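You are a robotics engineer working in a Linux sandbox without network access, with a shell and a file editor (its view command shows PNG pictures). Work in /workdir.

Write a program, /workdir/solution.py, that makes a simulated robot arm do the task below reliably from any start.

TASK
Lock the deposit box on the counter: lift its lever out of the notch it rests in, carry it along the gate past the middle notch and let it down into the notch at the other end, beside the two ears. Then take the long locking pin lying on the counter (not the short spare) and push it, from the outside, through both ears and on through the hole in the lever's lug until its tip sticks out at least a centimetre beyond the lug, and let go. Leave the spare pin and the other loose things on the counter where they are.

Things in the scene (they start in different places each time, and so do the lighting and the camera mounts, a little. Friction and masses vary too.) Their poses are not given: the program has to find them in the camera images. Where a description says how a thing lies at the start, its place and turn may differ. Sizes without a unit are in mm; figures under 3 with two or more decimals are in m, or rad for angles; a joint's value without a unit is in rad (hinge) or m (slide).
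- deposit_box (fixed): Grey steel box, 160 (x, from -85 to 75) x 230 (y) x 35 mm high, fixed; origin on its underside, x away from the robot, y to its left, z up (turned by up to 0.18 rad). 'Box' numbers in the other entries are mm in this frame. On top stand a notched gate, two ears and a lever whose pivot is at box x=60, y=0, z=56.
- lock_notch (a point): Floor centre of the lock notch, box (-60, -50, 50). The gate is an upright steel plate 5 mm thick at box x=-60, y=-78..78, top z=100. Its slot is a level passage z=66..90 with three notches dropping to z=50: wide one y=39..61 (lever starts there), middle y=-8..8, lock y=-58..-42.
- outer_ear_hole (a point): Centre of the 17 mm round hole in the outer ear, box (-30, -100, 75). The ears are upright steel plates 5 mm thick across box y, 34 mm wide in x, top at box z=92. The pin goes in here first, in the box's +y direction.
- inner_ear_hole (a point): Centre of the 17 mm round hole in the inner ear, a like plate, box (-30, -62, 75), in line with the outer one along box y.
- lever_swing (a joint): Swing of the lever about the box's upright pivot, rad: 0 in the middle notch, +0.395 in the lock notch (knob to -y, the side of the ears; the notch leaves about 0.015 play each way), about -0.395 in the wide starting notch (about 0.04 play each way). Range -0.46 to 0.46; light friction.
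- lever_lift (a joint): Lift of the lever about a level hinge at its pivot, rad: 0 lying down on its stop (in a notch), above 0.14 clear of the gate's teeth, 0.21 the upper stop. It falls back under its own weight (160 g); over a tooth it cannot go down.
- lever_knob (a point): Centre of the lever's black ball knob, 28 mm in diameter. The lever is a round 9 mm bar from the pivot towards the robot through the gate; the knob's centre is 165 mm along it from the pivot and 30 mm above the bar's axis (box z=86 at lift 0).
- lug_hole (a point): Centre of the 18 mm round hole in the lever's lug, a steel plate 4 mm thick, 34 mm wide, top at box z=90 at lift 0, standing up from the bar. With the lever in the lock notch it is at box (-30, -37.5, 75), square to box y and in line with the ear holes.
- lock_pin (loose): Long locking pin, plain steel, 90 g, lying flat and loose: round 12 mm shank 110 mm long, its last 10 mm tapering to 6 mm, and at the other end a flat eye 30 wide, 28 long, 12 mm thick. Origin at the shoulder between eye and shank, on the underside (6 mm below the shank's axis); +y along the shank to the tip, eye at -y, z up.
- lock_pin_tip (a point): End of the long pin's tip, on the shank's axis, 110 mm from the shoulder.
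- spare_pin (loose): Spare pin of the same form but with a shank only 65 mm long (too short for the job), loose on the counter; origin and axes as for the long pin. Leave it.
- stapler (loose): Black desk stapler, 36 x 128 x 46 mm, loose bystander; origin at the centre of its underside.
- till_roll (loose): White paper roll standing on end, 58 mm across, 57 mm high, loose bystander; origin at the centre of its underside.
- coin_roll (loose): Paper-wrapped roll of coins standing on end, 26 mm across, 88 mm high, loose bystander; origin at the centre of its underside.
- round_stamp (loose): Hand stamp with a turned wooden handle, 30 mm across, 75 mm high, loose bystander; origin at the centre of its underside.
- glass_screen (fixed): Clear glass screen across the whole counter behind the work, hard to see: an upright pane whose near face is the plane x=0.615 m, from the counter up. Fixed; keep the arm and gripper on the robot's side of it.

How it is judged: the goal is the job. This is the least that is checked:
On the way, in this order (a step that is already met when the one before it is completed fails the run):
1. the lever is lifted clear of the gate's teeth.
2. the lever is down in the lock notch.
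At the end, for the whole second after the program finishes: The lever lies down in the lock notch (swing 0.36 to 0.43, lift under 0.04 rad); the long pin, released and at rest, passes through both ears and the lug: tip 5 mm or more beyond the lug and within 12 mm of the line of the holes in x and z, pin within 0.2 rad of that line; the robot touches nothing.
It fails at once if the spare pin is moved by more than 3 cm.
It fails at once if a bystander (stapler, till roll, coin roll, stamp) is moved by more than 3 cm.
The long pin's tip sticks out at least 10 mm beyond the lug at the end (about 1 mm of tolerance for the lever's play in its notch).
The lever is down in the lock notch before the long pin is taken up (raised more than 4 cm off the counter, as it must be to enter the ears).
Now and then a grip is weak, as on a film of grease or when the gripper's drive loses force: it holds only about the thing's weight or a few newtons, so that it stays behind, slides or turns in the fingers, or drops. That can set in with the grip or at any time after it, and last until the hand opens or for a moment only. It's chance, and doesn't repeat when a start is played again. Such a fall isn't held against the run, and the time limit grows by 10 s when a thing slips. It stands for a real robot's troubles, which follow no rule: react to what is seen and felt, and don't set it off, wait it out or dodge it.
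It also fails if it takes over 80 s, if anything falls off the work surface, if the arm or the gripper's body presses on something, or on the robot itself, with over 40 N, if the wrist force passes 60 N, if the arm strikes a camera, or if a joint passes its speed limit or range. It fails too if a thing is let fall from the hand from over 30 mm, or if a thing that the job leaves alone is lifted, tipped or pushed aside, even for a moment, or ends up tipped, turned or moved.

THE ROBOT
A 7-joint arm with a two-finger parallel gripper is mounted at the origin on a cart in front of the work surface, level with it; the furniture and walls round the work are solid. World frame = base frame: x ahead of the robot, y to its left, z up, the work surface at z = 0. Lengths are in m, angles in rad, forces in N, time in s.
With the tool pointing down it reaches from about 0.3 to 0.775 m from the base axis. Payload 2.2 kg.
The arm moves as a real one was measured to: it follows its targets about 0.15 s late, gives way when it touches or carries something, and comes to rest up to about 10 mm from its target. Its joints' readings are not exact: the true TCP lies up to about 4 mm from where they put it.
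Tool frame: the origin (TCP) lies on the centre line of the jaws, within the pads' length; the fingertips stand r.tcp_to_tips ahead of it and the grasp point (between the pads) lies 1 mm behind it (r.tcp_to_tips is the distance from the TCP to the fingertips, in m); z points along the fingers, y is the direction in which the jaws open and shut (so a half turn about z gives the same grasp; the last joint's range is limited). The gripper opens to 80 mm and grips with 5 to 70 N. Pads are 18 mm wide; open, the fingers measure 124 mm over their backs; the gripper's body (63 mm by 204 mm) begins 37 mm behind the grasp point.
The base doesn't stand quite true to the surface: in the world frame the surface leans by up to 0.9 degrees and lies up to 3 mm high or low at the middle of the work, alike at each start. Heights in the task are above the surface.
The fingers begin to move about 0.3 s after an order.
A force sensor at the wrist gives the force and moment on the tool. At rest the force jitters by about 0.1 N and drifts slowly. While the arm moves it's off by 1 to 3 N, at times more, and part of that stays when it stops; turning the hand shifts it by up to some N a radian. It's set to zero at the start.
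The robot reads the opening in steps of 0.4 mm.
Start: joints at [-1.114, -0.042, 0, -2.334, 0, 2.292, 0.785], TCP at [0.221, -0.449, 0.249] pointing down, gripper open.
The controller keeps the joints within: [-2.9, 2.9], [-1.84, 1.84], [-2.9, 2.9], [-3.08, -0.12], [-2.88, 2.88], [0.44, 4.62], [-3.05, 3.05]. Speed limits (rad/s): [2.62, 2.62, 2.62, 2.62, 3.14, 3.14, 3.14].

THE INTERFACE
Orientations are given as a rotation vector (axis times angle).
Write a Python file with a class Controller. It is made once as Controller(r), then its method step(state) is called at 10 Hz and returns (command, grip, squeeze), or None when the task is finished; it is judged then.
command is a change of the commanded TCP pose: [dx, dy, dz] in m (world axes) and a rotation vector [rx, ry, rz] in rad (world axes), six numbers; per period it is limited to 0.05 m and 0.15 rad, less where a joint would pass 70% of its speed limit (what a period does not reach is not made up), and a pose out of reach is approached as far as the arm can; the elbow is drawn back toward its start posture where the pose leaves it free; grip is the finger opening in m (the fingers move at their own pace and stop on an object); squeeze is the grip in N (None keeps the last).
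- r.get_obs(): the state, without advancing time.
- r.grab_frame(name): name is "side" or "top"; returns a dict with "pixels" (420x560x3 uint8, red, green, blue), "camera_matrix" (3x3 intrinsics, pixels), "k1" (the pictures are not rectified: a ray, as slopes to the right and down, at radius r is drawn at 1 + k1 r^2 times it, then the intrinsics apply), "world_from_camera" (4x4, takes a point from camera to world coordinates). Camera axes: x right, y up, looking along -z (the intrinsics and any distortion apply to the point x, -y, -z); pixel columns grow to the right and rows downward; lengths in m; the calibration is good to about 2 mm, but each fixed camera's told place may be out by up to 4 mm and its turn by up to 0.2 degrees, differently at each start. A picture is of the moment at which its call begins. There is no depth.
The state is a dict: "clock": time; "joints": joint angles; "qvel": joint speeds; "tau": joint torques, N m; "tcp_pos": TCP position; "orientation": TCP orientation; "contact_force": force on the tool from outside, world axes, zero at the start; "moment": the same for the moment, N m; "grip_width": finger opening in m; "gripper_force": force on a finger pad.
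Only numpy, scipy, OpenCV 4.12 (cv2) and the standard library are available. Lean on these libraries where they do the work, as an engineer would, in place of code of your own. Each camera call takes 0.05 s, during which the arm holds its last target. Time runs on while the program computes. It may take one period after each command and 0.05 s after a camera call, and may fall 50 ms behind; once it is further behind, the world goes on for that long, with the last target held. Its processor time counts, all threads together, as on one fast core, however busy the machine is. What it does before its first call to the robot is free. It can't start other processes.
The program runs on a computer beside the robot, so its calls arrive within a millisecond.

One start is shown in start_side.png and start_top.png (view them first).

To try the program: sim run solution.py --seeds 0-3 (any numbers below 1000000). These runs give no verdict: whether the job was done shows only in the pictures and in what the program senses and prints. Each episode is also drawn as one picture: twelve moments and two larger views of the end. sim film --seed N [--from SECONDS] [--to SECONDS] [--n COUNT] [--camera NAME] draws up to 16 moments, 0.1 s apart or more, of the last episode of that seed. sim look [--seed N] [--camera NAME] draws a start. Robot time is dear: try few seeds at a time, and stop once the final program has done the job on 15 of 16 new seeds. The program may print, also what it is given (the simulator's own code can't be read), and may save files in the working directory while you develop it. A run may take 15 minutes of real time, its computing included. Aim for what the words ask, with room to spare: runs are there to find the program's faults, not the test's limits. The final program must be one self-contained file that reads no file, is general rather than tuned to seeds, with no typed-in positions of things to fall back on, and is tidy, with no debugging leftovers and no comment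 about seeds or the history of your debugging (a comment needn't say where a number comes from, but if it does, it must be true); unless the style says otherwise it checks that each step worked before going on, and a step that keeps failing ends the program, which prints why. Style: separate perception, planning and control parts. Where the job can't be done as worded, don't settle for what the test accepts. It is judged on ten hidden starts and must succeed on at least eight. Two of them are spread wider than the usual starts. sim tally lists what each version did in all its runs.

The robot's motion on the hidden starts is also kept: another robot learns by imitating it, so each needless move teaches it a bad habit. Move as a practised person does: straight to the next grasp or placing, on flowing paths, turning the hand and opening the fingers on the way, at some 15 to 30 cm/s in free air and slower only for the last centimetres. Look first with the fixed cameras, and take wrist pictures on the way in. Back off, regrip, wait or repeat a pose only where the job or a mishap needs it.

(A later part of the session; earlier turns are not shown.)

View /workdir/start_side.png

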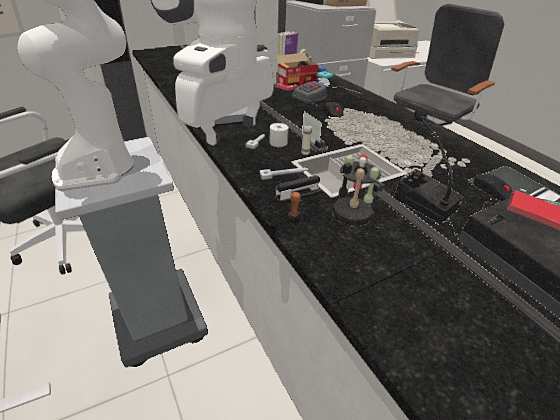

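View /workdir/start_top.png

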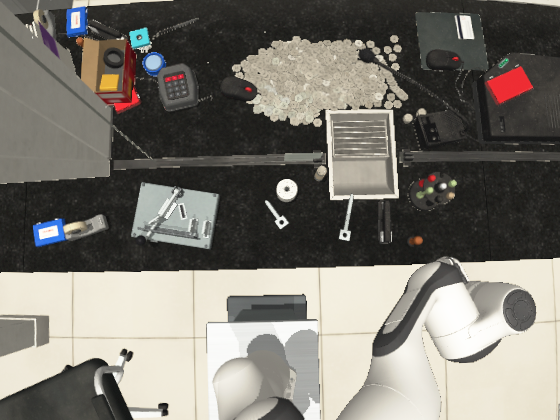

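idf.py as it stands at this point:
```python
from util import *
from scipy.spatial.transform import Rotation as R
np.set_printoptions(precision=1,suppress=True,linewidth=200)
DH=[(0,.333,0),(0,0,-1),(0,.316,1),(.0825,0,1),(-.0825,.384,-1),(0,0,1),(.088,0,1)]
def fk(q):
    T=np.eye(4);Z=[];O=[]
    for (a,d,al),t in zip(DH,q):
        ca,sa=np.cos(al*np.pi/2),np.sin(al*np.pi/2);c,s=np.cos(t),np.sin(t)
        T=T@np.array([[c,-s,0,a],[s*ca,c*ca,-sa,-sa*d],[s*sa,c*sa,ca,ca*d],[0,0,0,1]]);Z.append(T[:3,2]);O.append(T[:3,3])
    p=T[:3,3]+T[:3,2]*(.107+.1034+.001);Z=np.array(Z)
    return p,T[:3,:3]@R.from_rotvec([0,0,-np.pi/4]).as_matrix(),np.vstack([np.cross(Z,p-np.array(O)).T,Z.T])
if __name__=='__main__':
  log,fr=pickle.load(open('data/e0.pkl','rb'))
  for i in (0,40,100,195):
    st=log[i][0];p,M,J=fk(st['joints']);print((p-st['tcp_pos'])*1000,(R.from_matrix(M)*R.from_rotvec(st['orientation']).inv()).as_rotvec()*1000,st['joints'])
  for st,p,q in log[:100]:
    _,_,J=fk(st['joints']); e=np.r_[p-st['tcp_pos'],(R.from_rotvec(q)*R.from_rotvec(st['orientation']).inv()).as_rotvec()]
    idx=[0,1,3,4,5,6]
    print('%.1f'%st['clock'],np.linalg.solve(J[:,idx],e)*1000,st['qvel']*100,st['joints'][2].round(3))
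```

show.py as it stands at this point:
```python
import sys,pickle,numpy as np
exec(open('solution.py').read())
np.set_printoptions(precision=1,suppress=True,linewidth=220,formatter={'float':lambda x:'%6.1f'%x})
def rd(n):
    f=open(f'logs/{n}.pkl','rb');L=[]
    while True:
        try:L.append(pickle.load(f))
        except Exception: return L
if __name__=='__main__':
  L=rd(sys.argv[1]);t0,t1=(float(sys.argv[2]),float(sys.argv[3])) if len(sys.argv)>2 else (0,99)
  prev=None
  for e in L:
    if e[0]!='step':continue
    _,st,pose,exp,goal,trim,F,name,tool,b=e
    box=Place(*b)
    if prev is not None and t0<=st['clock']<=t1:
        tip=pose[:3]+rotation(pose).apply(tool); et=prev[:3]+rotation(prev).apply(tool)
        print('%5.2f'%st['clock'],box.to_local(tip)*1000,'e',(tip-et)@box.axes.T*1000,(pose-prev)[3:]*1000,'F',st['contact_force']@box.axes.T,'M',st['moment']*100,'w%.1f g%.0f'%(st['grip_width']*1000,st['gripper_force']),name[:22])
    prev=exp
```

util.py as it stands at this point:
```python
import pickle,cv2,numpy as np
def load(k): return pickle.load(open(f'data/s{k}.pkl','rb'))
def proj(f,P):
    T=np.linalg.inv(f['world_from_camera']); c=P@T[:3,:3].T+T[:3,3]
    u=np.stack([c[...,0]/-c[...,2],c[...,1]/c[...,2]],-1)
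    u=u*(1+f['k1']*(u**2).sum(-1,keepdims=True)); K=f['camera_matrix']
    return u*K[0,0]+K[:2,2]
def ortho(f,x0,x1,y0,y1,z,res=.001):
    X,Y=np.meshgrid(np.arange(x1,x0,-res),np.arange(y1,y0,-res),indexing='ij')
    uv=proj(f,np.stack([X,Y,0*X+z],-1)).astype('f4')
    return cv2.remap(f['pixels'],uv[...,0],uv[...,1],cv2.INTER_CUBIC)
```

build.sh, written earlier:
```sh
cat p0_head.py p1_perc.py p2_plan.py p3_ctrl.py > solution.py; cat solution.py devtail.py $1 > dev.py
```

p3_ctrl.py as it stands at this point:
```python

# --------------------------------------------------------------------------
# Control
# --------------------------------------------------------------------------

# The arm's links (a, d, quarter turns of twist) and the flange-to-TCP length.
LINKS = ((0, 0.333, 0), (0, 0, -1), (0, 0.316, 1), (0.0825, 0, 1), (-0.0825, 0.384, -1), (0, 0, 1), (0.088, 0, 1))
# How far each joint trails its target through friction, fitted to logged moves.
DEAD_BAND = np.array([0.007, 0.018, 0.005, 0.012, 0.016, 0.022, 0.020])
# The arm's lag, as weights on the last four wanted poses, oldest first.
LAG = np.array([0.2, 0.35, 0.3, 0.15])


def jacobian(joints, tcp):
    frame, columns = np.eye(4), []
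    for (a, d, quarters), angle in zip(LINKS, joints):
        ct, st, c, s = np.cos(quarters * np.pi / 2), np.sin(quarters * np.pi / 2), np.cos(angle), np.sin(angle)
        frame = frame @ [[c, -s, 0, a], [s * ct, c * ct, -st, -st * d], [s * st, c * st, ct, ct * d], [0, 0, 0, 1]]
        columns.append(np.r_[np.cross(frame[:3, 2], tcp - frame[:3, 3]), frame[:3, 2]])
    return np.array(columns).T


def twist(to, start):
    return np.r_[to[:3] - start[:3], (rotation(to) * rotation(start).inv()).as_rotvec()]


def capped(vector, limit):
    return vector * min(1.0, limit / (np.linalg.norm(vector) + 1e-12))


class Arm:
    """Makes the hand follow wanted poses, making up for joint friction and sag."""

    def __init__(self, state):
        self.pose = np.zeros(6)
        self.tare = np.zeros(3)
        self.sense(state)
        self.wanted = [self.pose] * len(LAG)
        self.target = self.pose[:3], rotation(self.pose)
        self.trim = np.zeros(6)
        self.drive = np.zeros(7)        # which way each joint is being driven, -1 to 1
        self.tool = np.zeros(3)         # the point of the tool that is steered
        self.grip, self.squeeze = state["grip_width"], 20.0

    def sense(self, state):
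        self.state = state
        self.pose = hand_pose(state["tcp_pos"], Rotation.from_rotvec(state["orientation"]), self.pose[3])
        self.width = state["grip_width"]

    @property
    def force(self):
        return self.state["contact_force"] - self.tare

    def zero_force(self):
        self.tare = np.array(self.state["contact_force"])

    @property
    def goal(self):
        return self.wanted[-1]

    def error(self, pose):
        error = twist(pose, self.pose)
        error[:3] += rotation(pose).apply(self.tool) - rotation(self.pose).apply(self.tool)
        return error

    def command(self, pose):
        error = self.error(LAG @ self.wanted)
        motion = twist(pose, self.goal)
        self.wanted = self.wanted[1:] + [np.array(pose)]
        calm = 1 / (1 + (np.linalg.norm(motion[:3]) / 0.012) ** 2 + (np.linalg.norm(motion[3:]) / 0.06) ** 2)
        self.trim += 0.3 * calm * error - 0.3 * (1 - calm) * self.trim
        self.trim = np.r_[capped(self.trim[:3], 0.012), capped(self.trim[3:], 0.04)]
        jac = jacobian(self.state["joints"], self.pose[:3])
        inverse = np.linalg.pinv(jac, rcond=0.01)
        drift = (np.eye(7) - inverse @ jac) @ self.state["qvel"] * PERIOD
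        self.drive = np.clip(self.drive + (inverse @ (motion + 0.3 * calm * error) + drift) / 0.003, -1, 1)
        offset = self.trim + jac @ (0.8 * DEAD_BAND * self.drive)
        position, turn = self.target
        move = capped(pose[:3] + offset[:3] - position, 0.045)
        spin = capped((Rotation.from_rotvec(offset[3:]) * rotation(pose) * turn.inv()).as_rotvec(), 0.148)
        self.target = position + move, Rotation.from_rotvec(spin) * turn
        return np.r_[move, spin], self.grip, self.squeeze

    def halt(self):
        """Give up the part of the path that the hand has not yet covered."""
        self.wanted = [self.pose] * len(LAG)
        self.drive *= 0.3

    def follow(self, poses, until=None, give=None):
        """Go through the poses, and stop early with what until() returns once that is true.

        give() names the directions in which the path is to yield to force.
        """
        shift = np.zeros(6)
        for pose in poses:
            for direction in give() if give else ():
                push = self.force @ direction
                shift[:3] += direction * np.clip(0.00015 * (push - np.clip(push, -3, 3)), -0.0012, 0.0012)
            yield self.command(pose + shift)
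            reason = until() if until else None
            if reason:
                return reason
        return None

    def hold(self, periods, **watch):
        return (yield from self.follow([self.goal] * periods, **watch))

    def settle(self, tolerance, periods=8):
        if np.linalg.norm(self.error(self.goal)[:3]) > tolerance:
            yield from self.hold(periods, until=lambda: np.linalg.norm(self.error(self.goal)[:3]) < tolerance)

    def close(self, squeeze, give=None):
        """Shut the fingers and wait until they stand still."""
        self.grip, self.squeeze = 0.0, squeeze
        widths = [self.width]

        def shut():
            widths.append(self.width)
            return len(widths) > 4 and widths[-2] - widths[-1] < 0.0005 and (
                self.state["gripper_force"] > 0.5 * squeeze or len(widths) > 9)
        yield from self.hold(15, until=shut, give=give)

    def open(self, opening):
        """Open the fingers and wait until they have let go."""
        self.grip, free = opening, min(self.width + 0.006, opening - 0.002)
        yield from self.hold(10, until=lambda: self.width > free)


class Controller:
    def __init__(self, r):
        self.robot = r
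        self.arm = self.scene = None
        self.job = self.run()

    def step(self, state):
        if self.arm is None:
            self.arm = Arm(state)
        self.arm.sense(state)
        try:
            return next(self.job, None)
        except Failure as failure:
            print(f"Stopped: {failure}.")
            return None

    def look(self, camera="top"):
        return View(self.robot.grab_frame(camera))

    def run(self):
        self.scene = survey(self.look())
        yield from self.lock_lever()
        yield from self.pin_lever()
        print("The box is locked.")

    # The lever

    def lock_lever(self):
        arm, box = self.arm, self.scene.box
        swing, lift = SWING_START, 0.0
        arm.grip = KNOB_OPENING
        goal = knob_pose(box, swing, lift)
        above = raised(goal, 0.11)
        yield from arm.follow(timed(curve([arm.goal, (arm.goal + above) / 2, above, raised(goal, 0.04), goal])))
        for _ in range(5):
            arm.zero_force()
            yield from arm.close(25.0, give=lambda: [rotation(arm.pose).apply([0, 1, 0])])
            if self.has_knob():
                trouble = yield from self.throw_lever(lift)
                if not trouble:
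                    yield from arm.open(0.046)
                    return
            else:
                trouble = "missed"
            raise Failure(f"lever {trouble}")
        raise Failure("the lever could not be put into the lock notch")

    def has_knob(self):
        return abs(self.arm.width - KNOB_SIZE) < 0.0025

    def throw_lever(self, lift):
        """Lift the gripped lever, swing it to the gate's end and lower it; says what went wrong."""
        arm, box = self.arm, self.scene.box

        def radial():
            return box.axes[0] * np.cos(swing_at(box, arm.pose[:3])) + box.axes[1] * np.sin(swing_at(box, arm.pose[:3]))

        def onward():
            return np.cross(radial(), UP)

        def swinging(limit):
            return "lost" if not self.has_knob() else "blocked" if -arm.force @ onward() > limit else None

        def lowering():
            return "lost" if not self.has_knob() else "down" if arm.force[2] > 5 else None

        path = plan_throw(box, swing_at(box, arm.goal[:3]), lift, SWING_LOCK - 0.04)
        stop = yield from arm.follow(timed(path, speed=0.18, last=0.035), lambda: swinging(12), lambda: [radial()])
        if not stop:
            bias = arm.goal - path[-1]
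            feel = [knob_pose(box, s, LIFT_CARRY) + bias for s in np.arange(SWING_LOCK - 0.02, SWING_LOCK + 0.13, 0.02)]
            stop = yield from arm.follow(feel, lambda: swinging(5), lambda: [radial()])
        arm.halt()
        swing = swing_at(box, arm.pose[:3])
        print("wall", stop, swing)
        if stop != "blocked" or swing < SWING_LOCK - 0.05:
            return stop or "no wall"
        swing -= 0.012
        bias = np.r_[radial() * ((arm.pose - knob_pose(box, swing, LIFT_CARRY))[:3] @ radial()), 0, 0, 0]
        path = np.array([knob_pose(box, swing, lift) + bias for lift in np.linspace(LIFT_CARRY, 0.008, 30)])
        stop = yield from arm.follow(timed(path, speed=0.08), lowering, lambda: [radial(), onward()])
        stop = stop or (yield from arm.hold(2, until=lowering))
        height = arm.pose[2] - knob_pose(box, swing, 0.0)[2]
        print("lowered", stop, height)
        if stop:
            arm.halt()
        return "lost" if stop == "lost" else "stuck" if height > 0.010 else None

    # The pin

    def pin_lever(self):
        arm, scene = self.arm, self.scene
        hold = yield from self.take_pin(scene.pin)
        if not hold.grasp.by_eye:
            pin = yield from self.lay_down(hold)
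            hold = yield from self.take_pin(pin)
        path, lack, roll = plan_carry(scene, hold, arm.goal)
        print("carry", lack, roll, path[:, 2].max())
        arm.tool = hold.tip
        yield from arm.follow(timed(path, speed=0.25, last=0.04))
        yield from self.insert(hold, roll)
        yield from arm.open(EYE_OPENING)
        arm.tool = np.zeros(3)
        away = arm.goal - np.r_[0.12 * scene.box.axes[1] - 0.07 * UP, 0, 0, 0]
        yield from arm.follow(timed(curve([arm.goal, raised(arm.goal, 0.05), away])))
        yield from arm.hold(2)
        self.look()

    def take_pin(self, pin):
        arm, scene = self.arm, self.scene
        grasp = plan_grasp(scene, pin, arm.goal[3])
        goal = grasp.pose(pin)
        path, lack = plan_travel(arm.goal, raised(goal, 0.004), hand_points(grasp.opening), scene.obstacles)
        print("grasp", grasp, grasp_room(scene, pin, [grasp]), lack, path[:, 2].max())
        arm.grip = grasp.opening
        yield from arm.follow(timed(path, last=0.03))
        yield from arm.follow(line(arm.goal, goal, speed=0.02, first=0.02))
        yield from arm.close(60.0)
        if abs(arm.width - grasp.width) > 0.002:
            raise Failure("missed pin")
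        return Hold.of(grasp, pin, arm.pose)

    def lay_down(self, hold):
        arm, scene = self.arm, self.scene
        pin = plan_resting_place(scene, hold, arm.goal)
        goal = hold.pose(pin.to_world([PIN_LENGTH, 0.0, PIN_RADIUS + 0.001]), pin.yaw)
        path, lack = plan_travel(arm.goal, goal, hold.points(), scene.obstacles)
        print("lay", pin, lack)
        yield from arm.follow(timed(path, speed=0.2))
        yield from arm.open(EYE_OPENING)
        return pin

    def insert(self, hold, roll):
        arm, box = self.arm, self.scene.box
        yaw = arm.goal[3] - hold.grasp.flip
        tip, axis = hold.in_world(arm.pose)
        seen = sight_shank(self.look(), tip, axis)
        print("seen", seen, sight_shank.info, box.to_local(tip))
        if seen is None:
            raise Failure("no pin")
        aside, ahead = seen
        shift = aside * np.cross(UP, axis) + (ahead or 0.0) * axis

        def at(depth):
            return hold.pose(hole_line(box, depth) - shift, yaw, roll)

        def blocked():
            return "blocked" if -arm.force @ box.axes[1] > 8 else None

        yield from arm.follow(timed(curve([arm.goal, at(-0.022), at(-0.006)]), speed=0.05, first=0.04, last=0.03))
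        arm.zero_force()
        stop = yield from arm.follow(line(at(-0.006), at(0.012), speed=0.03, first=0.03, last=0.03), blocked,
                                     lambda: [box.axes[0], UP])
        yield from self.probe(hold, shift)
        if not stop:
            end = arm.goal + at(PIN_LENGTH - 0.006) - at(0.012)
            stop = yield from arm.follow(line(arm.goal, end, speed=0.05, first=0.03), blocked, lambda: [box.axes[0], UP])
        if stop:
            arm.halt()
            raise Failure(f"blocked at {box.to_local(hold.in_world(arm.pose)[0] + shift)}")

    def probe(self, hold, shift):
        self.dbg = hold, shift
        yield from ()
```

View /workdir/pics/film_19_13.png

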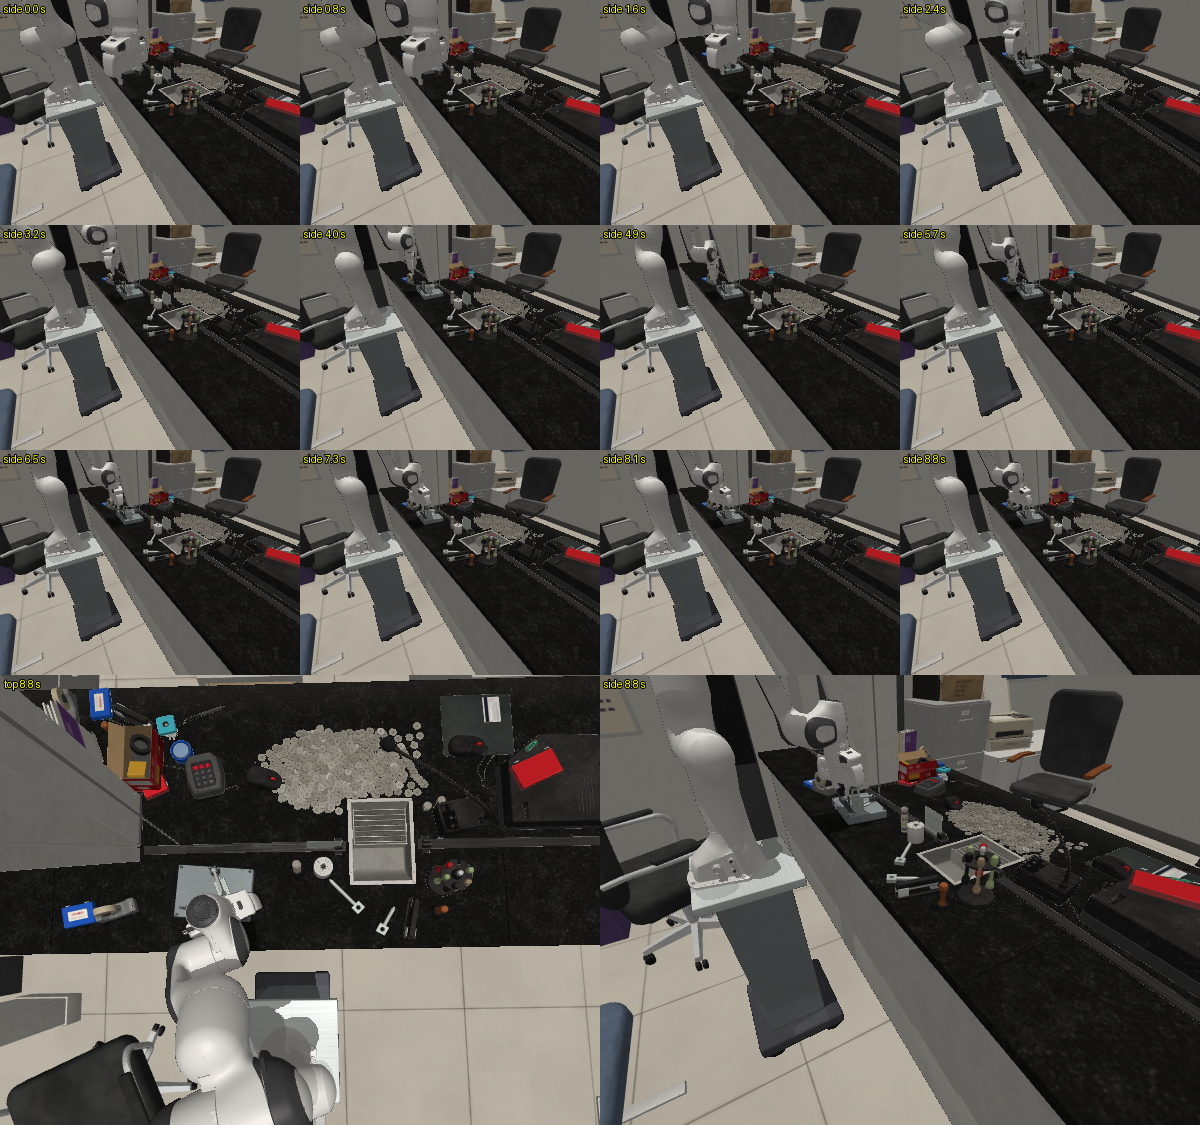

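```bash
cd /workdir; cat > idf4.py <<'E'
from idf import fk,R,pickle,np
import show
S=show
def ds0():
    log,_=pickle.load(open('data/e0.pkl','rb'))
    return [(l[0],l[1],R.from_rotvec(l[2])) for l in log]
def ds1(n):
    L=[e for e in S.rd(n) if e[0]=='step']; a=S.Arm(L[0][1]); out=[]
    for e in L[:-1]:
        a.sense(e[1]); out.append((e[1],a.target[0].copy(),a.target[1])); a.command(e[4])
    return out
q0=np.array([-1.114,-0.042,0,-2.334,0,2.292,0.785])
def ik(q,p,r,g,w):
    for it in range(3):
        P,M,J=fk(q); P=P+M[:,2]*-.0002
        e=np.r_[p-P,(r*R.from_matrix(M).inv()).as_rotvec()]
        Ji=np.linalg.pinv(J); q=q+Ji@e
        if it==0: q=q+g*(np.eye(7)-Ji@J)@(w*(q0-q))
    return q
def cmds(D,g,w):
    q=D[0][0]['joints'].copy();out=[]
    for st,p,r in D: q=ik(q,p,r,g,w); out.append(q)
    return np.array(out)
if __name__=='__main__':
  for D in (ds0(),ds1(0)):
    Q=np.array([d[0]['joints'] for d in D]);V=np.array([d[0]['qvel'] for d in D])
    for w in ([0,0,1,0,0,0,0],[0,1,1,1,0,0,0],[0,1,1,1,1,1,0],[0,0,1,0,1,0,0],[1,1,1,1,1,1,0]):
        print(w,[round(float(np.sqrt(((cmds(D,g,np.array(w))-Q-.15*V)[:,2]**2).mean())),3) for g in (.03,.06,.1,.15,.2,.3,.5)])
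E
python3 idf4.py
```

```text
[0, 0, 1, 0, 0, 0, 0] [0.196, 0.077, 0.032, 0.045, 0.058, 0.074, 0.087]
[0, 1, 1, 1, 0, 0, 0] [0.182, 0.067, 0.032, 0.047, 0.06, 0.074, 0.087]
[0, 1, 1, 1, 1, 1, 0] [0.079, 0.027, 0.045, 0.059, 0.068, 0.078, 0.091]
[0, 0, 1, 0, 1, 0, 0] [0.073, 0.027, 0.045, 0.059, 0.067, 0.079, 0.092]
[1, 1, 1, 1, 1, 1, 0] [0.424, 0.394, 0.382, 0.376, 0.373, 0.371, 0.37]
[0, 0, 1, 0, 0, 0, 0] [0.235, 0.063, 0.108, 0.206, 0.265, 0.328, 0.378]
[0, 1, 1, 1, 0, 0, 0] [0.215, 0.052, 0.126, 0.221, 0.276, 0.335, 0.382]
[0, 1, 1, 1, 1, 1, 0] [0.161, 0.064, 0.179, 0.265, 0.312, 0.361, 0.397]
[0, 0, 1, 0, 1, 0, 0] [0.169, 0.057, 0.171, 0.259, 0.308, 0.358, 0.396]
[1, 1, 1, 1, 1, 1, 0] [0.403, 0.353, 0.33, 0.318, 0.311, 0.305, 0.3]
```

```bash
cd /workdir; cat > sur.py <<'E'
from idf4 import *
from idf import DH
W=np.array([0,1,1,1,1,1,0]);G=.05
MASS=[(2.9,(0,0,-.04)),(2.9,(0,-.07,.03)),(2.2,(.04,.03,-.04)),(2.2,(-.04,.05,.02)),(2.7,(0,.04,-.11)),(1.9,(.06,-.01,-.01)),(1.5,(0,0,.11))]
def mass(q):
    T=np.eye(4);Z=[];O=[];M=np.zeros((7,7))
    for i,((a,d,al),t) in enumerate(zip(DH,q)):
        ca,sa=np.cos(al*np.pi/2),np.sin(al*np.pi/2);c,s=np.cos(t),np.sin(t)
        T=T@np.array([[c,-s,0,a],[s*ca,c*ca,-sa,-sa*d],[s*sa,c*sa,ca,ca*d],[0,0,0,1]]);Z.append(T[:3,2]);O.append(T[:3,3])
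        p=T[:3,3]+T[:3,:3]@MASS[i][1];Jv=np.cross(Z,p-np.array(O));M[:i+1,:i+1]+=MASS[i][0]*(Jv@Jv.T+.003*np.array(Z)@np.array(Z).T)
    return M
# params: logK(7), b(7), d(7), delay, armature, v0
def unpack(P): return np.exp(P[:,:7]),P[:,7:14],P[:,14:21],P[:,21:22],P[:,22:23],P[:,23:24]
def advance(P,q,v,c0,c1,c2,M,dur=.1):
    K,b,d,dl,ar,v0=unpack(P);h=.005
    for s in range(int(round(dur/h))):
        u=((s+.5)*h-dl)/.1
        c=c1+(c2-c1)*np.clip(u,0,1)+(c1-c0)*np.clip(u,-1,0)
        vv=v
        Mx=M+np.eye(7)*ar[:,:,None]
        rhs=(Mx@v[...,None])[...,0]+h*K*(c-q)
        for it in range(4):
            A=Mx+np.eye(7)*(h*K*(b+np.abs(d)/np.sqrt(vv**2+v0**2)))[:,None,:]
            vv=np.linalg.solve(A,rhs[...,None])[...,0]
        v=vv;q=q+h*v
    return q,v
def prep(D):
    C=cmds(D,G,W);return D,C,[mass(c) for c in C],[fk(c)[2] for c in C]
def resid(P,data):
    out=[]
    for D,C,Ms,Js in data:
        q=np.tile(C[0],(len(P),1));v=0*q
        for i in range(1,len(D)):
            q,v=advance(P,q,v,C[max(i-2,0)],C[i-1],C[i],Ms[i])
            st,p,r=D[i]
            e=np.r_[p-st['tcp_pos'],(r*R.from_rotvec(st['orientation']).inv()).as_rotvec()]
            J=fk((C[i]+q[0])/2)[2]
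            bad=np.linalg.norm(st['contact_force'])>5 or st['gripper_force']>5
            out.append(((C[i]-q)@J.T-e)*[1,1,1,.25,.25,.25]*(0 if bad else 1))
    return np.hstack(out)*1000
if __name__=='__main__':
    data=[prep(ds0()),prep(ds1(0)[:44])]
    p=np.r_[np.log([300,300,300,300,60,60,30]),[.1]*7,[.007,.018,.005,.012,.016,.022,.02],.01,.1,.004]
    sc=np.r_[[.5]*7,[.03]*7,[.006]*7,.02,.1,.003];lam=30
    for it in range(14):
        r=resid(np.vstack([p,p+np.diag(sc*.05)]),data);J=((r[1:]-r[0])/.05).T
        cand=[p-sc*np.linalg.solve(J.T@J+l*np.eye(len(p)),J.T@r[0]) for l in (3,30,300,3000)]
        cand=np.array(cand);cand[:,22]=np.maximum(cand[:,22],.01);cand[:,23]=np.maximum(abs(cand[:,23]),.001)
        c=(resid(cand,data)**2).mean(1);p=cand[c.argmin()];print(np.sqrt((r[0]**2).mean()),np.sqrt(c.min()),flush=True)
    np.set_printoptions(formatter=None,precision=3);print(np.exp(p[:7]),p[7:14],p[14:21],p[21:]);np.save('par.npy',p)
E
OMP_NUM_THREADS=1 python3 sur.py
```

```text
4.797947729255323 2.6628051901963183
2.6628051901963183 2.6217260296238596
2.6217260296238596 2.6167209735727335
2.6167209735727335 2.61501683819194
2.61501683819194 2.613616106627841
2.613616106627841 2.611811907217819
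2.611811907217819 2.6088294696395082
2.6088294696395082 2.606528461001361
2.606528461001361 2.6057340819622095
2.6057340819622095 2.605145309701616
2.605145309701616 2.604558834174436
2.604558834174436 2.603827660989538
2.603827660989538 2.6028250916321576
2.6028250916321576 2.6015774815367214
[3085.675  723.215  807.679 1739.631 3376.738  217.51  9596.019] [0.055 0.098 0.061 0.084 0.078 0.121 0.09 ] [0.002 0.01  0.002 0.009 0.013 0.017 0.015] [0.094 0.777 0.007]
```

```bash
cd /workdir; cat > t3.py <<'E'
from sur import *
np.set_printoptions(precision=1,suppress=True,linewidth=220,formatter={'float':lambda x:'%6.1f'%x})
p=np.load('par.npy')[None]
for D in (ds0(),ds1(0)[:44]):
    r=resid(p,[prep(D)]).reshape(-1,6);print(np.sqrt((r**2).mean(0)))
for i,x in enumerate(r): print(i,x,(D[i+1][1]-D[i+1][0]['tcp_pos'])*1000,D[i+1][0]['qvel']*100)
E
python3 t3.py
```

```text
[   3.6    2.3    2.8    1.7    2.1    1.6]
[   3.1    2.1    3.8    3.0    4.1    3.1]
0 [   0.1    0.0   -0.0    0.0    0.0    0.0] [   7.4   11.4    4.0] [   0.1   -0.1    0.6   -0.0   -0.1   -0.0   -0.3]
1 [   1.1   -1.7    0.3   -0.2   -0.0    0.1] [   7.8   20.8    3.6] [   6.1   -5.9    8.9   -8.6   -0.2   -0.1    5.3]
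2 [   2.5   -3.9   -0.2    0.7    0.4   -0.7] [   6.3   30.5    3.4] [  12.0  -17.8   11.9  -23.0    0.3    0.1   12.0]
3 [   4.4   -3.3   -0.7    2.1    1.4   -1.1] [   5.5   39.3    3.2] [  15.4  -31.0   14.4  -39.0    3.2   -0.2   12.6]
4 [   5.2   -2.5   -0.6    3.4    2.2   -1.5] [   5.6   45.8    2.9] [  20.4  -43.6   18.2  -52.2    7.4    2.1   13.7]
5 [   5.4   -1.7   -0.3    4.4    2.9   -2.1] [   4.9   47.7    2.5] [  26.3  -52.7   23.0  -60.9   10.3    5.1   17.1]
6 [   5.4   -0.4   -0.3    4.8    3.5   -2.6] [   3.9   46.5    2.0] [  31.0  -56.9   24.7  -62.6   14.1    5.4   19.6]
7 [   5.0    0.9   -0.3    4.9    4.0   -2.9] [   3.8   44.9    1.5] [  34.7  -56.7   24.7  -59.3   17.1    3.9   20.4]
8 [   4.0    1.5   -0.5    4.8    4.5   -3.3] [   4.4   43.9    1.1] [  39.0  -53.8   25.0  -54.0   20.0    2.3   21.6]
9 [   2.8    1.6   -0.9    4.9    5.0   -3.8] [   5.3   43.4    0.9] [  44.1  -49.3   25.4  -47.9   23.2    0.5   24.3]
10 [   1.7    1.7   -1.4    5.1    5.7   -4.3] [   6.0   43.2    0.8] [  48.9  -44.8   26.8  -41.4   25.7   -0.0   28.0]
11 [   0.9    1.8   -2.0    5.3    6.4   -4.7] [   4.8   44.5   -0.0] [  53.3  -39.9   29.2  -35.2   28.6   -0.0   31.7]
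12 [  -0.3    2.1   -3.2    5.5    7.3   -5.2] [   2.6   46.3   -1.0] [  57.0  -34.0   31.5  -31.0   32.1   -0.1   34.6]
13 [  -1.9    2.4   -5.0    5.4    8.3   -5.5] [   2.2   46.3   -0.6] [  59.6  -26.7   34.2  -25.8   34.5   -0.4   36.9]
14 [  -2.4    2.0   -6.3    4.4    7.8   -5.8] [   3.7   44.9    0.7] [  59.8  -19.5   36.8  -17.1   35.3   -0.0   39.0]
15 [  -1.9    1.2   -6.1    3.3    6.5   -6.1] [   4.9   44.1    1.0] [  57.1  -11.7   39.6   -6.7   34.3    0.1   41.2]
16 [  -1.2    0.7   -5.3    2.6    5.5   -6.2] [   7.0   43.1    0.8] [  53.5   -3.8   41.3    0.0   32.3   -0.8   42.0]
17 [  -0.2    0.8   -4.7    2.6    4.8   -5.9] [  18.1   42.4    2.4] [  48.4   -0.3   43.2    5.8   28.1    0.1   42.6]
18 [   2.8    1.0   -0.1    1.5    0.8   -5.4] [  20.3   45.1   -2.0] [  40.3    3.8   46.6   18.7   21.9   11.6   42.9]
19 [   3.0    1.0    4.7   -0.2   -2.7   -5.2] [  18.1   47.0   -7.1] [  37.1   19.7   45.8   25.2   14.0   13.0   46.6]
20 [   2.0    1.1    6.4   -1.4   -3.9   -4.8] [  17.4   48.0   -9.1] [  35.3   35.4   42.0   28.0    3.4   17.2   51.0]
21 [   1.1    1.2    6.0   -1.9   -4.2   -4.1] [  17.7   48.5   -9.4] [  32.9   46.2   37.0   32.6    0.1   20.5   51.4]
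22 [   0.5    1.9    5.4   -1.5   -4.6   -2.6] [  18.0   45.7   -9.9] [  28.5   53.3   33.8   38.0   -4.3   20.4   49.2]
23 [  -0.6    2.9    5.2   -0.5   -4.5   -1.4] [  18.8   46.4  -11.1] [  20.3   59.0   33.4   43.7  -40.4   17.7   59.9]
24 [  -1.0    2.8    5.3   -0.0   -4.9   -1.6] [  19.3   47.9  -13.1] [  16.2   65.8   32.2   47.0  -53.2   19.8   68.4]
25 [  -1.6    2.6    5.3   -0.1   -5.2   -1.4] [  19.3   47.4  -15.8] [  14.1   74.3   28.7   50.0  -68.4   19.9   76.6]
26 [  -2.4    2.2    5.3   -0.3   -5.2   -1.3] [  18.2   41.6  -18.5] [  15.2   81.0   20.4   50.3  -82.7   19.2   82.4]
27 [  -2.8    1.3    5.0   -0.4   -4.9   -1.5] [  16.1   32.3  -21.0] [  21.0   81.7    2.2   45.0  -84.1   16.7   75.6]
28 [  -2.3    0.3    4.3    0.1   -3.9   -1.8] [  15.1   17.9  -21.9] [  18.7   74.4   -6.6   34.6  -69.9   15.8   59.4]
29 [  -1.2   -0.9    3.1    0.8   -2.5   -2.0] [   7.7    6.4  -26.4] [  22.3   59.9  -28.2   19.6  -48.9   16.5   35.4]
30 [  -0.7   -2.2    1.1    1.3   -0.5   -1.2] [   1.1    4.4  -32.4] [  25.5   48.3  -38.7   -0.0  -40.2   22.0   23.7]
31 [  -2.0   -4.5   -2.2    1.1    2.2   -0.9] [   1.3    8.3  -35.0] [  34.1   49.6  -43.7   -4.5  -51.8   31.3   34.2]
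32 [  -4.2   -5.0   -4.2    1.5    3.8   -1.0] [   3.0   10.1  -31.2] [  43.4   53.2  -49.4   -2.8  -60.5   42.9   44.9]
33 [  -5.2   -3.4   -4.2    2.4    4.0   -0.9] [   8.8   12.2  -18.6] [  45.2   47.7  -50.0    0.1  -49.0   44.7   38.5]
34 [  -3.9   -1.3   -3.2    3.9    2.9   -0.7] [  15.5   14.1   -3.3] [  40.4   31.7  -42.6    9.1  -28.7   34.1   23.3]
35 [  -0.5    0.1   -1.1    4.6    1.4   -0.7] [  18.7   11.2   15.2] [  32.1   11.2  -30.9   18.9   -7.6   16.5    8.1]
36 [   4.1    2.0    2.2    4.5   -0.5   -0.5] [   8.3    4.9   11.3] [  18.7   -4.4  -16.9   22.0   -0.2   -0.2   -0.1]
37 [   8.4    3.2    5.4    4.6   -2.3   -0.8] [ -11.2   -5.5   -2.2] [  16.1   -7.3  -14.1    2.8    0.1    0.2   -0.2]
38 [   4.7    1.1    2.0    3.1   -0.5   -0.6] [ -13.4   -7.2   -4.2] [  17.8   -1.1  -15.4  -16.8   -0.3   -0.7    0.2]
39 [  -1.1   -2.0   -3.8    1.2    2.8   -0.3] [  -8.2   -5.0    0.1] [  17.5   -0.0  -17.1  -16.7   -0.0    0.1   -0.3]
40 [  -2.9   -3.4   -6.1    0.0    3.5    0.3] [  -3.3   -1.9    4.5] [  15.0    0.1  -15.6   -7.3    1.0    3.4   -0.1]
41 [  -0.0   -0.0   -0.0   -0.0    0.0    0.0] [   1.0    1.2    8.4] [  13.3   -1.7  -11.3    0.1    8.6    0.4   -2.1]
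42 [  -0.0   -0.0   -0.0   -0.0    0.0    0.0] [   5.2    3.9   11.0] [  12.6   -5.1  -10.8    0.2   14.8   -0.3   -7.9]
```

```bash
cd /workdir; python3 - <<'E'
s=open('sur.py').read()
s=s.replace("np.abs(d)/np.sqrt","np.abs(d)*(P[:,24:25]+(1-P[:,24:25])*np.exp(-np.abs(v)/np.abs(P[:,25:26])))/np.sqrt")
s=s.replace(".01,.1,.004]",".03,.2,.003,.4,.15]").replace(".02,.1,.003];",".02,.1,.002,.2,.08];").replace("range(14)","range(8)")
s=s.replace("        r=resid(np.vstack([p,p+np.diag(sc*.05)]),data);J=((r[1:]-r[0])/.05).T","        r=resid(np.vstack([p,p+np.diag(sc*.05)]),data);J=((r[1:]-r[0])/.05).T")
open('sur.py','w').write(s)
E
OMP_NUM_THREADS=1 python3 sur.py; python3 t3.py | head -2
```

```text
4.536757853015508 2.6713107228352317
2.6713107228352317 2.6051904859847235
2.6051904859847235 2.5919895909059187
2.5919895909059187 2.5879193816474184
2.5879193816474184 2.586013185153653
2.586013185153653 2.5845699900555275
2.5845699900555275 2.5832898255045467
2.5832898255045467 2.582115933653483
[4734.267  756.265  775.43  1325.877 2447.833  219.265 7562.528] [0.062 0.12  0.068 0.104 0.105 0.158 0.119] [0.003 0.013 0.003 0.012 0.018 0.021 0.021] [ 0.09   0.886  0.015 -0.418  0.39 ]
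[   3.6    2.2    2.7    1.7    2.2    1.6]
[   3.3    2.2    3.6    2.9    4.1    2.8]
```

```bash
cd /workdir; python3 - <<'E'
s=open('p3_ctrl.py').read()
a=s.index("        calm = 1 / (1 + (np.linalg"); b=s.index("        position, turn = self.target")
s=s[:a]+'''        # Errors are only made up for once the hand is slow, or it would ring.
        pace = np.hypot(np.linalg.norm(motion[:3]), 0.2 * np.linalg.norm(motion[3:])) / PERIOD
        self.pace = max(pace, GN[0] * self.pace)
        calm = 1 / (1 + (self.pace / GN[1]) ** 2)
        self.trim += GN[2] * calm * error - 0.3 * (1 - calm) ** 2 * self.trim
        self.trim = np.r_[capped(self.trim[:3], 0.012), capped(self.trim[3:], 0.04)]
        jac = jacobian(self.state["joints"], self.pose[:3])
        inverse = np.linalg.pinv(jac, rcond=0.01)
        drift = (np.eye(7) - inverse @ jac) @ self.state["qvel"] * PERIOD
        self.drive = np.clip(self.drive + (inverse @ motion + drift) / GN[3], -1, 1)
        offset = self.trim + GN[6] * calm * error + jac @ (DEAD_BAND * self.drive) * (GN[4] * calm + GN[5] * (1 - calm))
'''+s[b:]
s=s.replace("        self.trim = np.zeros(6)\n","        self.trim = np.zeros(6)\n        self.pace = 0.0\n").replace("def jacobian","GN = [0.7, 0.08, 0.25, 0.006, 0.6, 0.3, 0.0]\n\n\ndef jacobian")
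open('p3_ctrl.py','w').write(s)
E
sh build.sh; cat > tune.py <<'E'
import sys
from sur import *
from util import load
from multiprocessing import Pool
P0=np.load('par.npy')[None]; P1=P0.copy(); P1[:,14:21]=[.006,.018,.005,.013,.018,.022,.021]; P1[:,23]=.004;P1[:,24]=.2;P1[:,25]=.2
def script(k):
    s=S.survey(S.View(load(k)['top'])); st=load(k)['obs']; a=S.Arm(st); box=s.box
    goal=S.knob_pose(box,-.395,0); ab=S.raised(goal,.11); out=[]
    def add(p,w): out.extend((x,w) for x in p)
    add(S.timed(S.curve([a.goal,(a.goal+ab)/2,ab,S.raised(goal,.04),goal])),0); add([goal]*2,0);add([goal]*6,1)
    add(S.timed(S.plan_throw(box,-.395,0,.395),speed=.18),.3); l=S.knob_pose(box,.395,0); add(S.line(out[-1][0],l,speed=.08),.5);add([l]*4,.5)
    g=S.plan_grasp(s,s.pin,l[3]);goal=g.pose(s.pin)
    add(S.timed(S.plan_travel(l,S.raised(goal,.004),S.hand_points(.048),s.obstacles)[0],last=.03),0);add(S.line(out[-1][0],goal,speed=.02,first=.02),.5);add([goal]*6,1)
    h=S.Hold.of(g,s.pin,goal);add(S.timed(S.plan_carry(s,h,goal)[0],speed=.25,last=.04),0)
    e=out[-1][0];d=np.r_[box.axes[1],0,0,0];add(S.line(e,e+.028*d,speed=.04,first=.04,last=.04),.3);add(S.line(e+.028*d,e+.12*d,speed=.04,first=.04),2)
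    return st,out,h.tip
SC=[script(k) for k in (13,9)]
def run(gn,P,sc,show=False):
    S.GN[:]=gn; st,out,tip=sc; q=st['joints'][None].copy();v=0*q;c=[q[0]]*3;a=S.Arm(st);cost=0
    for pose,w in out:
        a.tool=tip if w in(2,.3) and pose[2]<.1 and abs(pose[3])>1 else np.zeros(3)
        a.command(pose); c=c[1:]+[ik(c[-1],*a.target,G,W)]
        q,v=advance(P,q,v,*c,mass(q[0])); p,M,_=fk(q[0])
        a.sense(dict(st,joints=q[0],qvel=v[0],tcp_pos=p-.0002*M[:,2],orientation=R.from_matrix(M).as_rotvec()))
        e=a.error(S.LAG@a.wanted)*1000; cost+=(w+.02)*(e[:3]@e[:3]+.01*e[3:]@e[3:])
        if show: print(w,e)
    return cost
def f(gn): return sum(run(list(gn),P,sc) for P,sc in ((P0,SC[0]),(P1,SC[1]),(P1,SC[0])))
if __name__=='__main__':
    g=np.array([.7,.08,.25,.006,.6,.3,.1]);best=f(g);print(best);rng=np.random.default_rng(0)
    with Pool(4) as pool:
      for it in range(14):
        C=g*np.exp(rng.normal(0,.3,(12,7)));C[:,0]=np.minimum(C[:,0],.9);r=pool.map(f,C)
        if min(r)<best: best=min(r);g=C[np.argmin(r)];print(round(best),g.round(4).tolist(),flush=True)
    np.set_printoptions(precision=1,suppress=True,formatter={'float':lambda x:'%6.1f'%x});run(list(g),P1,SC[0],True)
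E
OMP_NUM_THREADS=1 python3 tune.py
```

```text
1796.660497947119
1671 [0.7269, 0.0769, 0.303, 0.0062, 0.5109, 0.3344, 0.1479]
1426 [0.7106, 0.0817, 0.3731, 0.0049, 0.7825, 0.4158, 0.1905]
1326 [0.6789, 0.0525, 0.508, 0.0028, 0.7282, 0.391, 0.1393]
1229 [0.5092, 0.0622, 0.4655, 0.003, 0.4988, 0.502, 0.1999]
1080 [0.3983, 0.0465, 0.483, 0.0025, 0.3965, 0.6403, 0.223]
1064 [0.4716, 0.0462, 0.5287, 0.0028, 0.5108, 0.6211, 0.2007]
972 [0.3652, 0.0413, 0.5511, 0.0044, 0.486, 0.7157, 0.3031]
0 [   0.4    1.5   -0.1    0.0   -0.0    1.3]
0 [   1.3    3.2    1.0   -3.2   -1.7    2.5]
0 [   0.4    1.5    1.9   -7.6   -4.8   -4.2]
0 [  -0.8    1.6    1.7   -7.9   -6.8   -7.8]
0 [  -2.1    1.6    1.7   -6.8   -8.6  -11.5]
0 [  -3.9    1.0    1.6   -7.0   -7.6  -13.1]
0 [  -5.2    0.3    1.5   -6.8   -7.4  -15.2]
0 [  -5.7   -0.3    1.4   -6.5   -7.5  -16.6]
0 [  -5.6   -0.9    1.3   -6.0   -7.8  -17.9]
0 [  -5.6   -1.5    1.1   -4.4   -7.5  -19.3]
0 [  -5.6   -1.8    0.8   -1.2   -5.9  -20.9]
0 [  -5.8   -1.9    0.3    2.5   -2.8  -22.7]
0 [  -6.1   -2.1   -0.3    5.7    1.5  -24.5]
0 [  -6.2   -2.5   -0.8    6.9    5.5  -26.0]
0 [  -5.3   -3.3   -0.9    5.3    5.3  -27.3]
0 [  -4.3   -3.9   -0.9    4.0    4.0  -28.4]
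0 [  -3.0   -4.4   -0.8    2.6    1.6  -29.1]
0 [   0.5   -3.9   -0.7    4.4   -1.9  -28.1]
0 [   5.6   -1.9    0.8    8.2   -9.7  -25.5]
0 [   5.1   -0.6    1.1   10.4  -11.2  -26.0]
0 [   3.3    0.1   -0.1   12.5   -6.0  -27.0]
0 [   2.8    0.3   -0.8   11.0   -2.5  -23.9]
0 [   2.9   -0.1   -1.3    3.8   -1.0  -14.3]
0 [   2.9    0.8   -1.8    3.4   -0.6   -9.9]
0 [   3.0    2.2   -2.3   10.2    0.1  -14.2]
0 [   3.0    2.8   -3.1   14.3    1.5  -17.2]
0 [   2.7    2.2   -4.0   15.2    3.7  -19.2]
0 [   2.4    0.8   -4.8   13.3    5.3  -20.0]
0 [   2.4   -1.1   -4.9   10.5    4.9  -20.1]
0 [   2.8   -2.6   -4.3    7.6    2.1  -17.8]
0 [   2.9    1.1   -2.5    8.9   -4.5   -7.2]
0 [   2.7    3.3   -1.9   12.3   -8.4   -1.8]
0 [   2.6    4.0   -1.2   16.3   -9.2   -1.5]
0 [   3.3    4.9    0.8   18.8  -11.5   -1.4]
0 [   4.7    5.5    3.3   18.4  -14.2   -1.4]
0 [   5.8    4.8    5.2   13.4  -15.3   -1.7]
0 [   4.8    2.7    3.8    3.3  -10.2   -1.3]
1 [   3.2   -1.1    1.4   -5.0   -0.9   -5.1]
1 [   1.9   -3.0    0.6   -7.3    4.8   -7.0]
1 [   0.8   -2.0    1.2   -5.5    5.5   -2.2]
1 [  -0.4   -0.1    1.8   -4.7    4.2    7.8]
1 [  -1.2    0.7    1.9   -5.2    2.6   12.5]
1 [  -1.3   -0.0    1.2   -6.5    2.7    8.7]
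0.3 [  -1.2   -1.7    0.2   -7.6    5.4    0.7]
0.3 [  -1.7   -2.8   -0.3   -9.2    8.6   -3.1]
0.3 [  -1.9   -1.9   -0.5   -7.2    7.3   -1.7]
0.3 [  -1.9   -1.2   -1.0   -4.9    5.7    2.0]
0.3 [  -2.4   -1.6   -1.7   -2.9    5.1    7.4]
0.3 [  -4.5   -4.3   -3.6   -5.9    9.0   11.3]
0.3 [  -2.6   -4.6   -2.9   -3.3    3.8   14.6]
0.3 [  -0.6   -2.9   -1.2    1.0   -4.6   22.1]
0.3 [   0.5   -2.8   -0.4    1.9   -7.7   27.5]
0.3 [   0.7   -2.6    0.0    1.6   -7.8   31.6]
0.3 [   0.0   -1.1    0.3    1.6   -7.3   36.4]
0.3 [  -0.6    0.5    0.6    1.7   -6.9   40.8]
0.3 [  -0.7    1.2    0.8    1.8   -6.7   41.8]
0.3 [  -0.7    1.7    0.8    1.8   -6.4   37.3]
0.3 [  -0.7    1.7    0.9    1.9   -5.9   29.7]
0.5 [  -0.7    1.1    0.4    2.2   -5.4   14.4]
0.5 [  -0.7    0.6   -1.1    2.0   -4.1    7.7]
0.5 [  -1.1   -1.0   -3.6    0.4    0.6    8.7]
0.5 [  -1.1   -0.7   -3.3    1.7    0.9   -3.4]
0.5 [  -0.8   -0.1   -1.9    2.8   -0.6  -11.7]
0.5 [  -0.7    0.3   -0.2    1.8   -1.1  -11.0]
0.5 [  -1.1    0.2   -0.0   -1.3    1.3   -8.5]
0.5 [  -1.3   -0.8   -0.6   -2.8    4.8   -9.9]
0.5 [  -0.4   -1.5   -0.1   -2.3    4.4  -11.5]
0 [   0.1   -1.3    1.0   -1.4    3.6  -10.7]
0 [   0.4   -1.0    3.9   -1.5    2.5   -7.4]
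0 [  -0.8   -0.9    4.9   -3.7    4.6   10.1]
0 [  -2.4   -0.5    4.0   -4.0    6.8   16.1]
0 [  -2.8   -0.9    3.1   -2.5    6.1   15.2]
0 [  -2.3   -0.3    2.5    0.1    3.5   14.9]
0 [  -2.3    1.2    1.8    2.2    1.5   19.5]
0 [  -2.4    0.8    1.1    3.5    1.1   19.8]
0 [  -2.5    0.9    0.4    2.8    1.7   25.1]
0 [  -3.0    2.9   -0.1   -2.3    2.4   43.9]
0 [  -3.3    4.4   -0.6   -2.2    4.7   49.7]
0 [  -2.8    4.7   -0.7   -0.6    5.8   49.1]
0 [   0.4    4.4   -0.1   -0.5    4.5   48.9]
0 [   1.4    2.9   -1.7   -1.5    8.1   48.1]
0 [  -0.0    2.1   -2.3   -2.6    9.6   48.6]
0 [   0.3    1.4   -2.7   -2.9    8.7   45.3]
0 [   1.3    0.9   -3.5    0.9    5.0   33.2]
0 [   2.2    0.6   -4.5   -2.5    1.9   33.1]
0 [   2.3    0.9   -5.7   -6.6    2.0   35.3]
0 [   2.5    1.6   -6.7   -6.7    2.6   32.1]
0 [   2.7    1.6   -8.2   -5.6    2.6   25.8]
0 [   0.7   -0.4   -9.2   -5.9    3.4   14.4]
0 [  -0.8   -0.6   -8.7   -6.4    3.2    8.1]
0 [  -0.9   -0.6   -6.8   -6.7    1.1    4.6]
0 [  -0.2   -0.8   -3.7   -6.4   -2.3    1.4]
0.5 [   1.1   -1.3    0.1   -5.1   -6.3   -0.7]
0.5 [   2.7   -1.9    3.1   -2.6   -9.4   -1.6]
0.5 [   3.0   -1.3    3.7    0.7   -7.8   -1.2]
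1 [   1.9    0.2    2.4    2.7   -2.1    1.3]
1 [   0.9    1.0    1.3    2.3    1.7    3.1]
1 [  -0.0    1.0    0.8    1.6    3.7    3.1]
1 [  -0.7    0.8    0.7    1.2    4.9    2.5]
1 [  -1.1    0.7    0.6    1.6    5.2   -0.8]
1 [  -1.4    0.7    0.5    3.0    4.6   -6.7]
0 [  -1.6    0.8    1.1    4.2    3.9   -8.4]
0 [  -2.6    1.3    2.6    5.4    4.6   -5.8]
0 [  -5.9    1.5    0.1    5.9    9.0   -5.2]
0 [  -5.8    0.8   -1.0    3.1    6.5   -5.9]
0 [  -3.8    2.4   -1.1    1.6    3.7    6.5]
0 [  -0.8    3.4   -0.1   -2.9   -3.3   15.6]
0 [   0.2    2.6    1.1   -5.1   -7.5   17.3]
0 [   0.4    1.9    1.7   -5.1   -8.4   15.9]
0 [  -0.3    0.4    1.9   -3.8   -7.9   11.5]
0 [  -1.1   -1.3    1.9   -3.2   -6.9    7.5]
0 [  -1.6   -1.4    1.6   -2.0   -3.4    6.9]
0 [  -2.6   -1.7    0.8   -1.6    4.1    6.4]
0 [  -3.4   -3.0   -0.3   -1.9    8.9    1.6]
0 [  -0.8   -3.6    0.3   -2.1    6.3   -1.9]
0 [  -0.4   -1.4   -0.6   -1.1    7.6    3.8]
0 [  -1.7    0.5   -2.1   -0.3   10.8    4.4]
0 [  -2.1   -0.4   -1.8   -1.0    9.1   -3.5]
0 [  -1.8   -2.6   -1.4   -2.1    6.5   -7.4]
0.3 [   0.2   -2.8   -1.5   -2.3    4.8   -6.5]
0.3 [   0.3   -0.7   -1.1   -1.7    3.9   -2.2]
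0.3 [   0.1    0.2   -0.9   -1.0    3.1   -0.2]
0.3 [   0.1    0.2   -0.6   -0.5    2.5    0.4]
0.3 [   0.1    0.2   -0.4   -0.2    1.9    0.4]
0.3 [   0.1    0.3   -0.3   -0.0    1.3    0.3]
0.3 [   0.2    0.5   -0.1    0.1    0.8    0.2]
2 [   0.4    0.5   -0.0    0.1    0.4   -0.0]
2 [   0.5    0.6    0.1    0.2   -0.1   -0.3]
2 [   0.7    0.6    0.2    0.2   -0.4   -0.6]
2 [   0.8    0.5    0.2    0.2   -0.7   -0.8]
2 [   0.8    0.4    0.2    0.1   -0.8   -1.1]
2 [   0.7    0.2    0.1    0.1   -0.5   -1.3]
2 [   0.1    0.1   -0.3    0.0    0.6   -1.5]
2 [  -0.4    0.0   -0.6   -0.0    1.5   -1.6]
2 [  -0.5   -0.1   -0.6   -0.1    1.5   -1.7]
2 [  -0.3   -0.2   -0.5   -0.2    1.1   -1.7]
2 [  -0.1   -0.2   -0.3   -0.3    0.7   -1.7]
2 [   0.1   -0.3   -0.2   -0.4    0.4   -1.6]
2 [   0.3   -0.3   -0.1   -0.4    0.2   -1.6]
2 [   0.3   -0.3   -0.1   -0.5    0.3   -1.5]
2 [   0.3   -0.4   -0.2   -0.5    0.6   -1.5]
2 [   0.1   -0.4   -0.3   -0.6    1.1   -1.4]
2 [  -0.0   -0.4   -0.5   -0.7    1.6   -1.4]
2 [  -0.2   -0.5   -0.6   -0.8    2.1   -1.4]
2 [  -0.2   -0.5   -0.7   -0.9    2.5   -1.4]
2 [  -0.3   -0.5   -0.7   -1.0    2.7   -1.4]
2 [  -0.3   -0.6   -0.6   -1.1    2.7   -1.4]
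2 [  -0.2   -0.6   -0.6   -1.1    2.7   -1.5]
2 [  -0.2   -0.6   -0.5   -1.2    2.6   -1.5]
2 [  -0.2   -0.7   -0.5   -1.2    2.4   -1.6]
```

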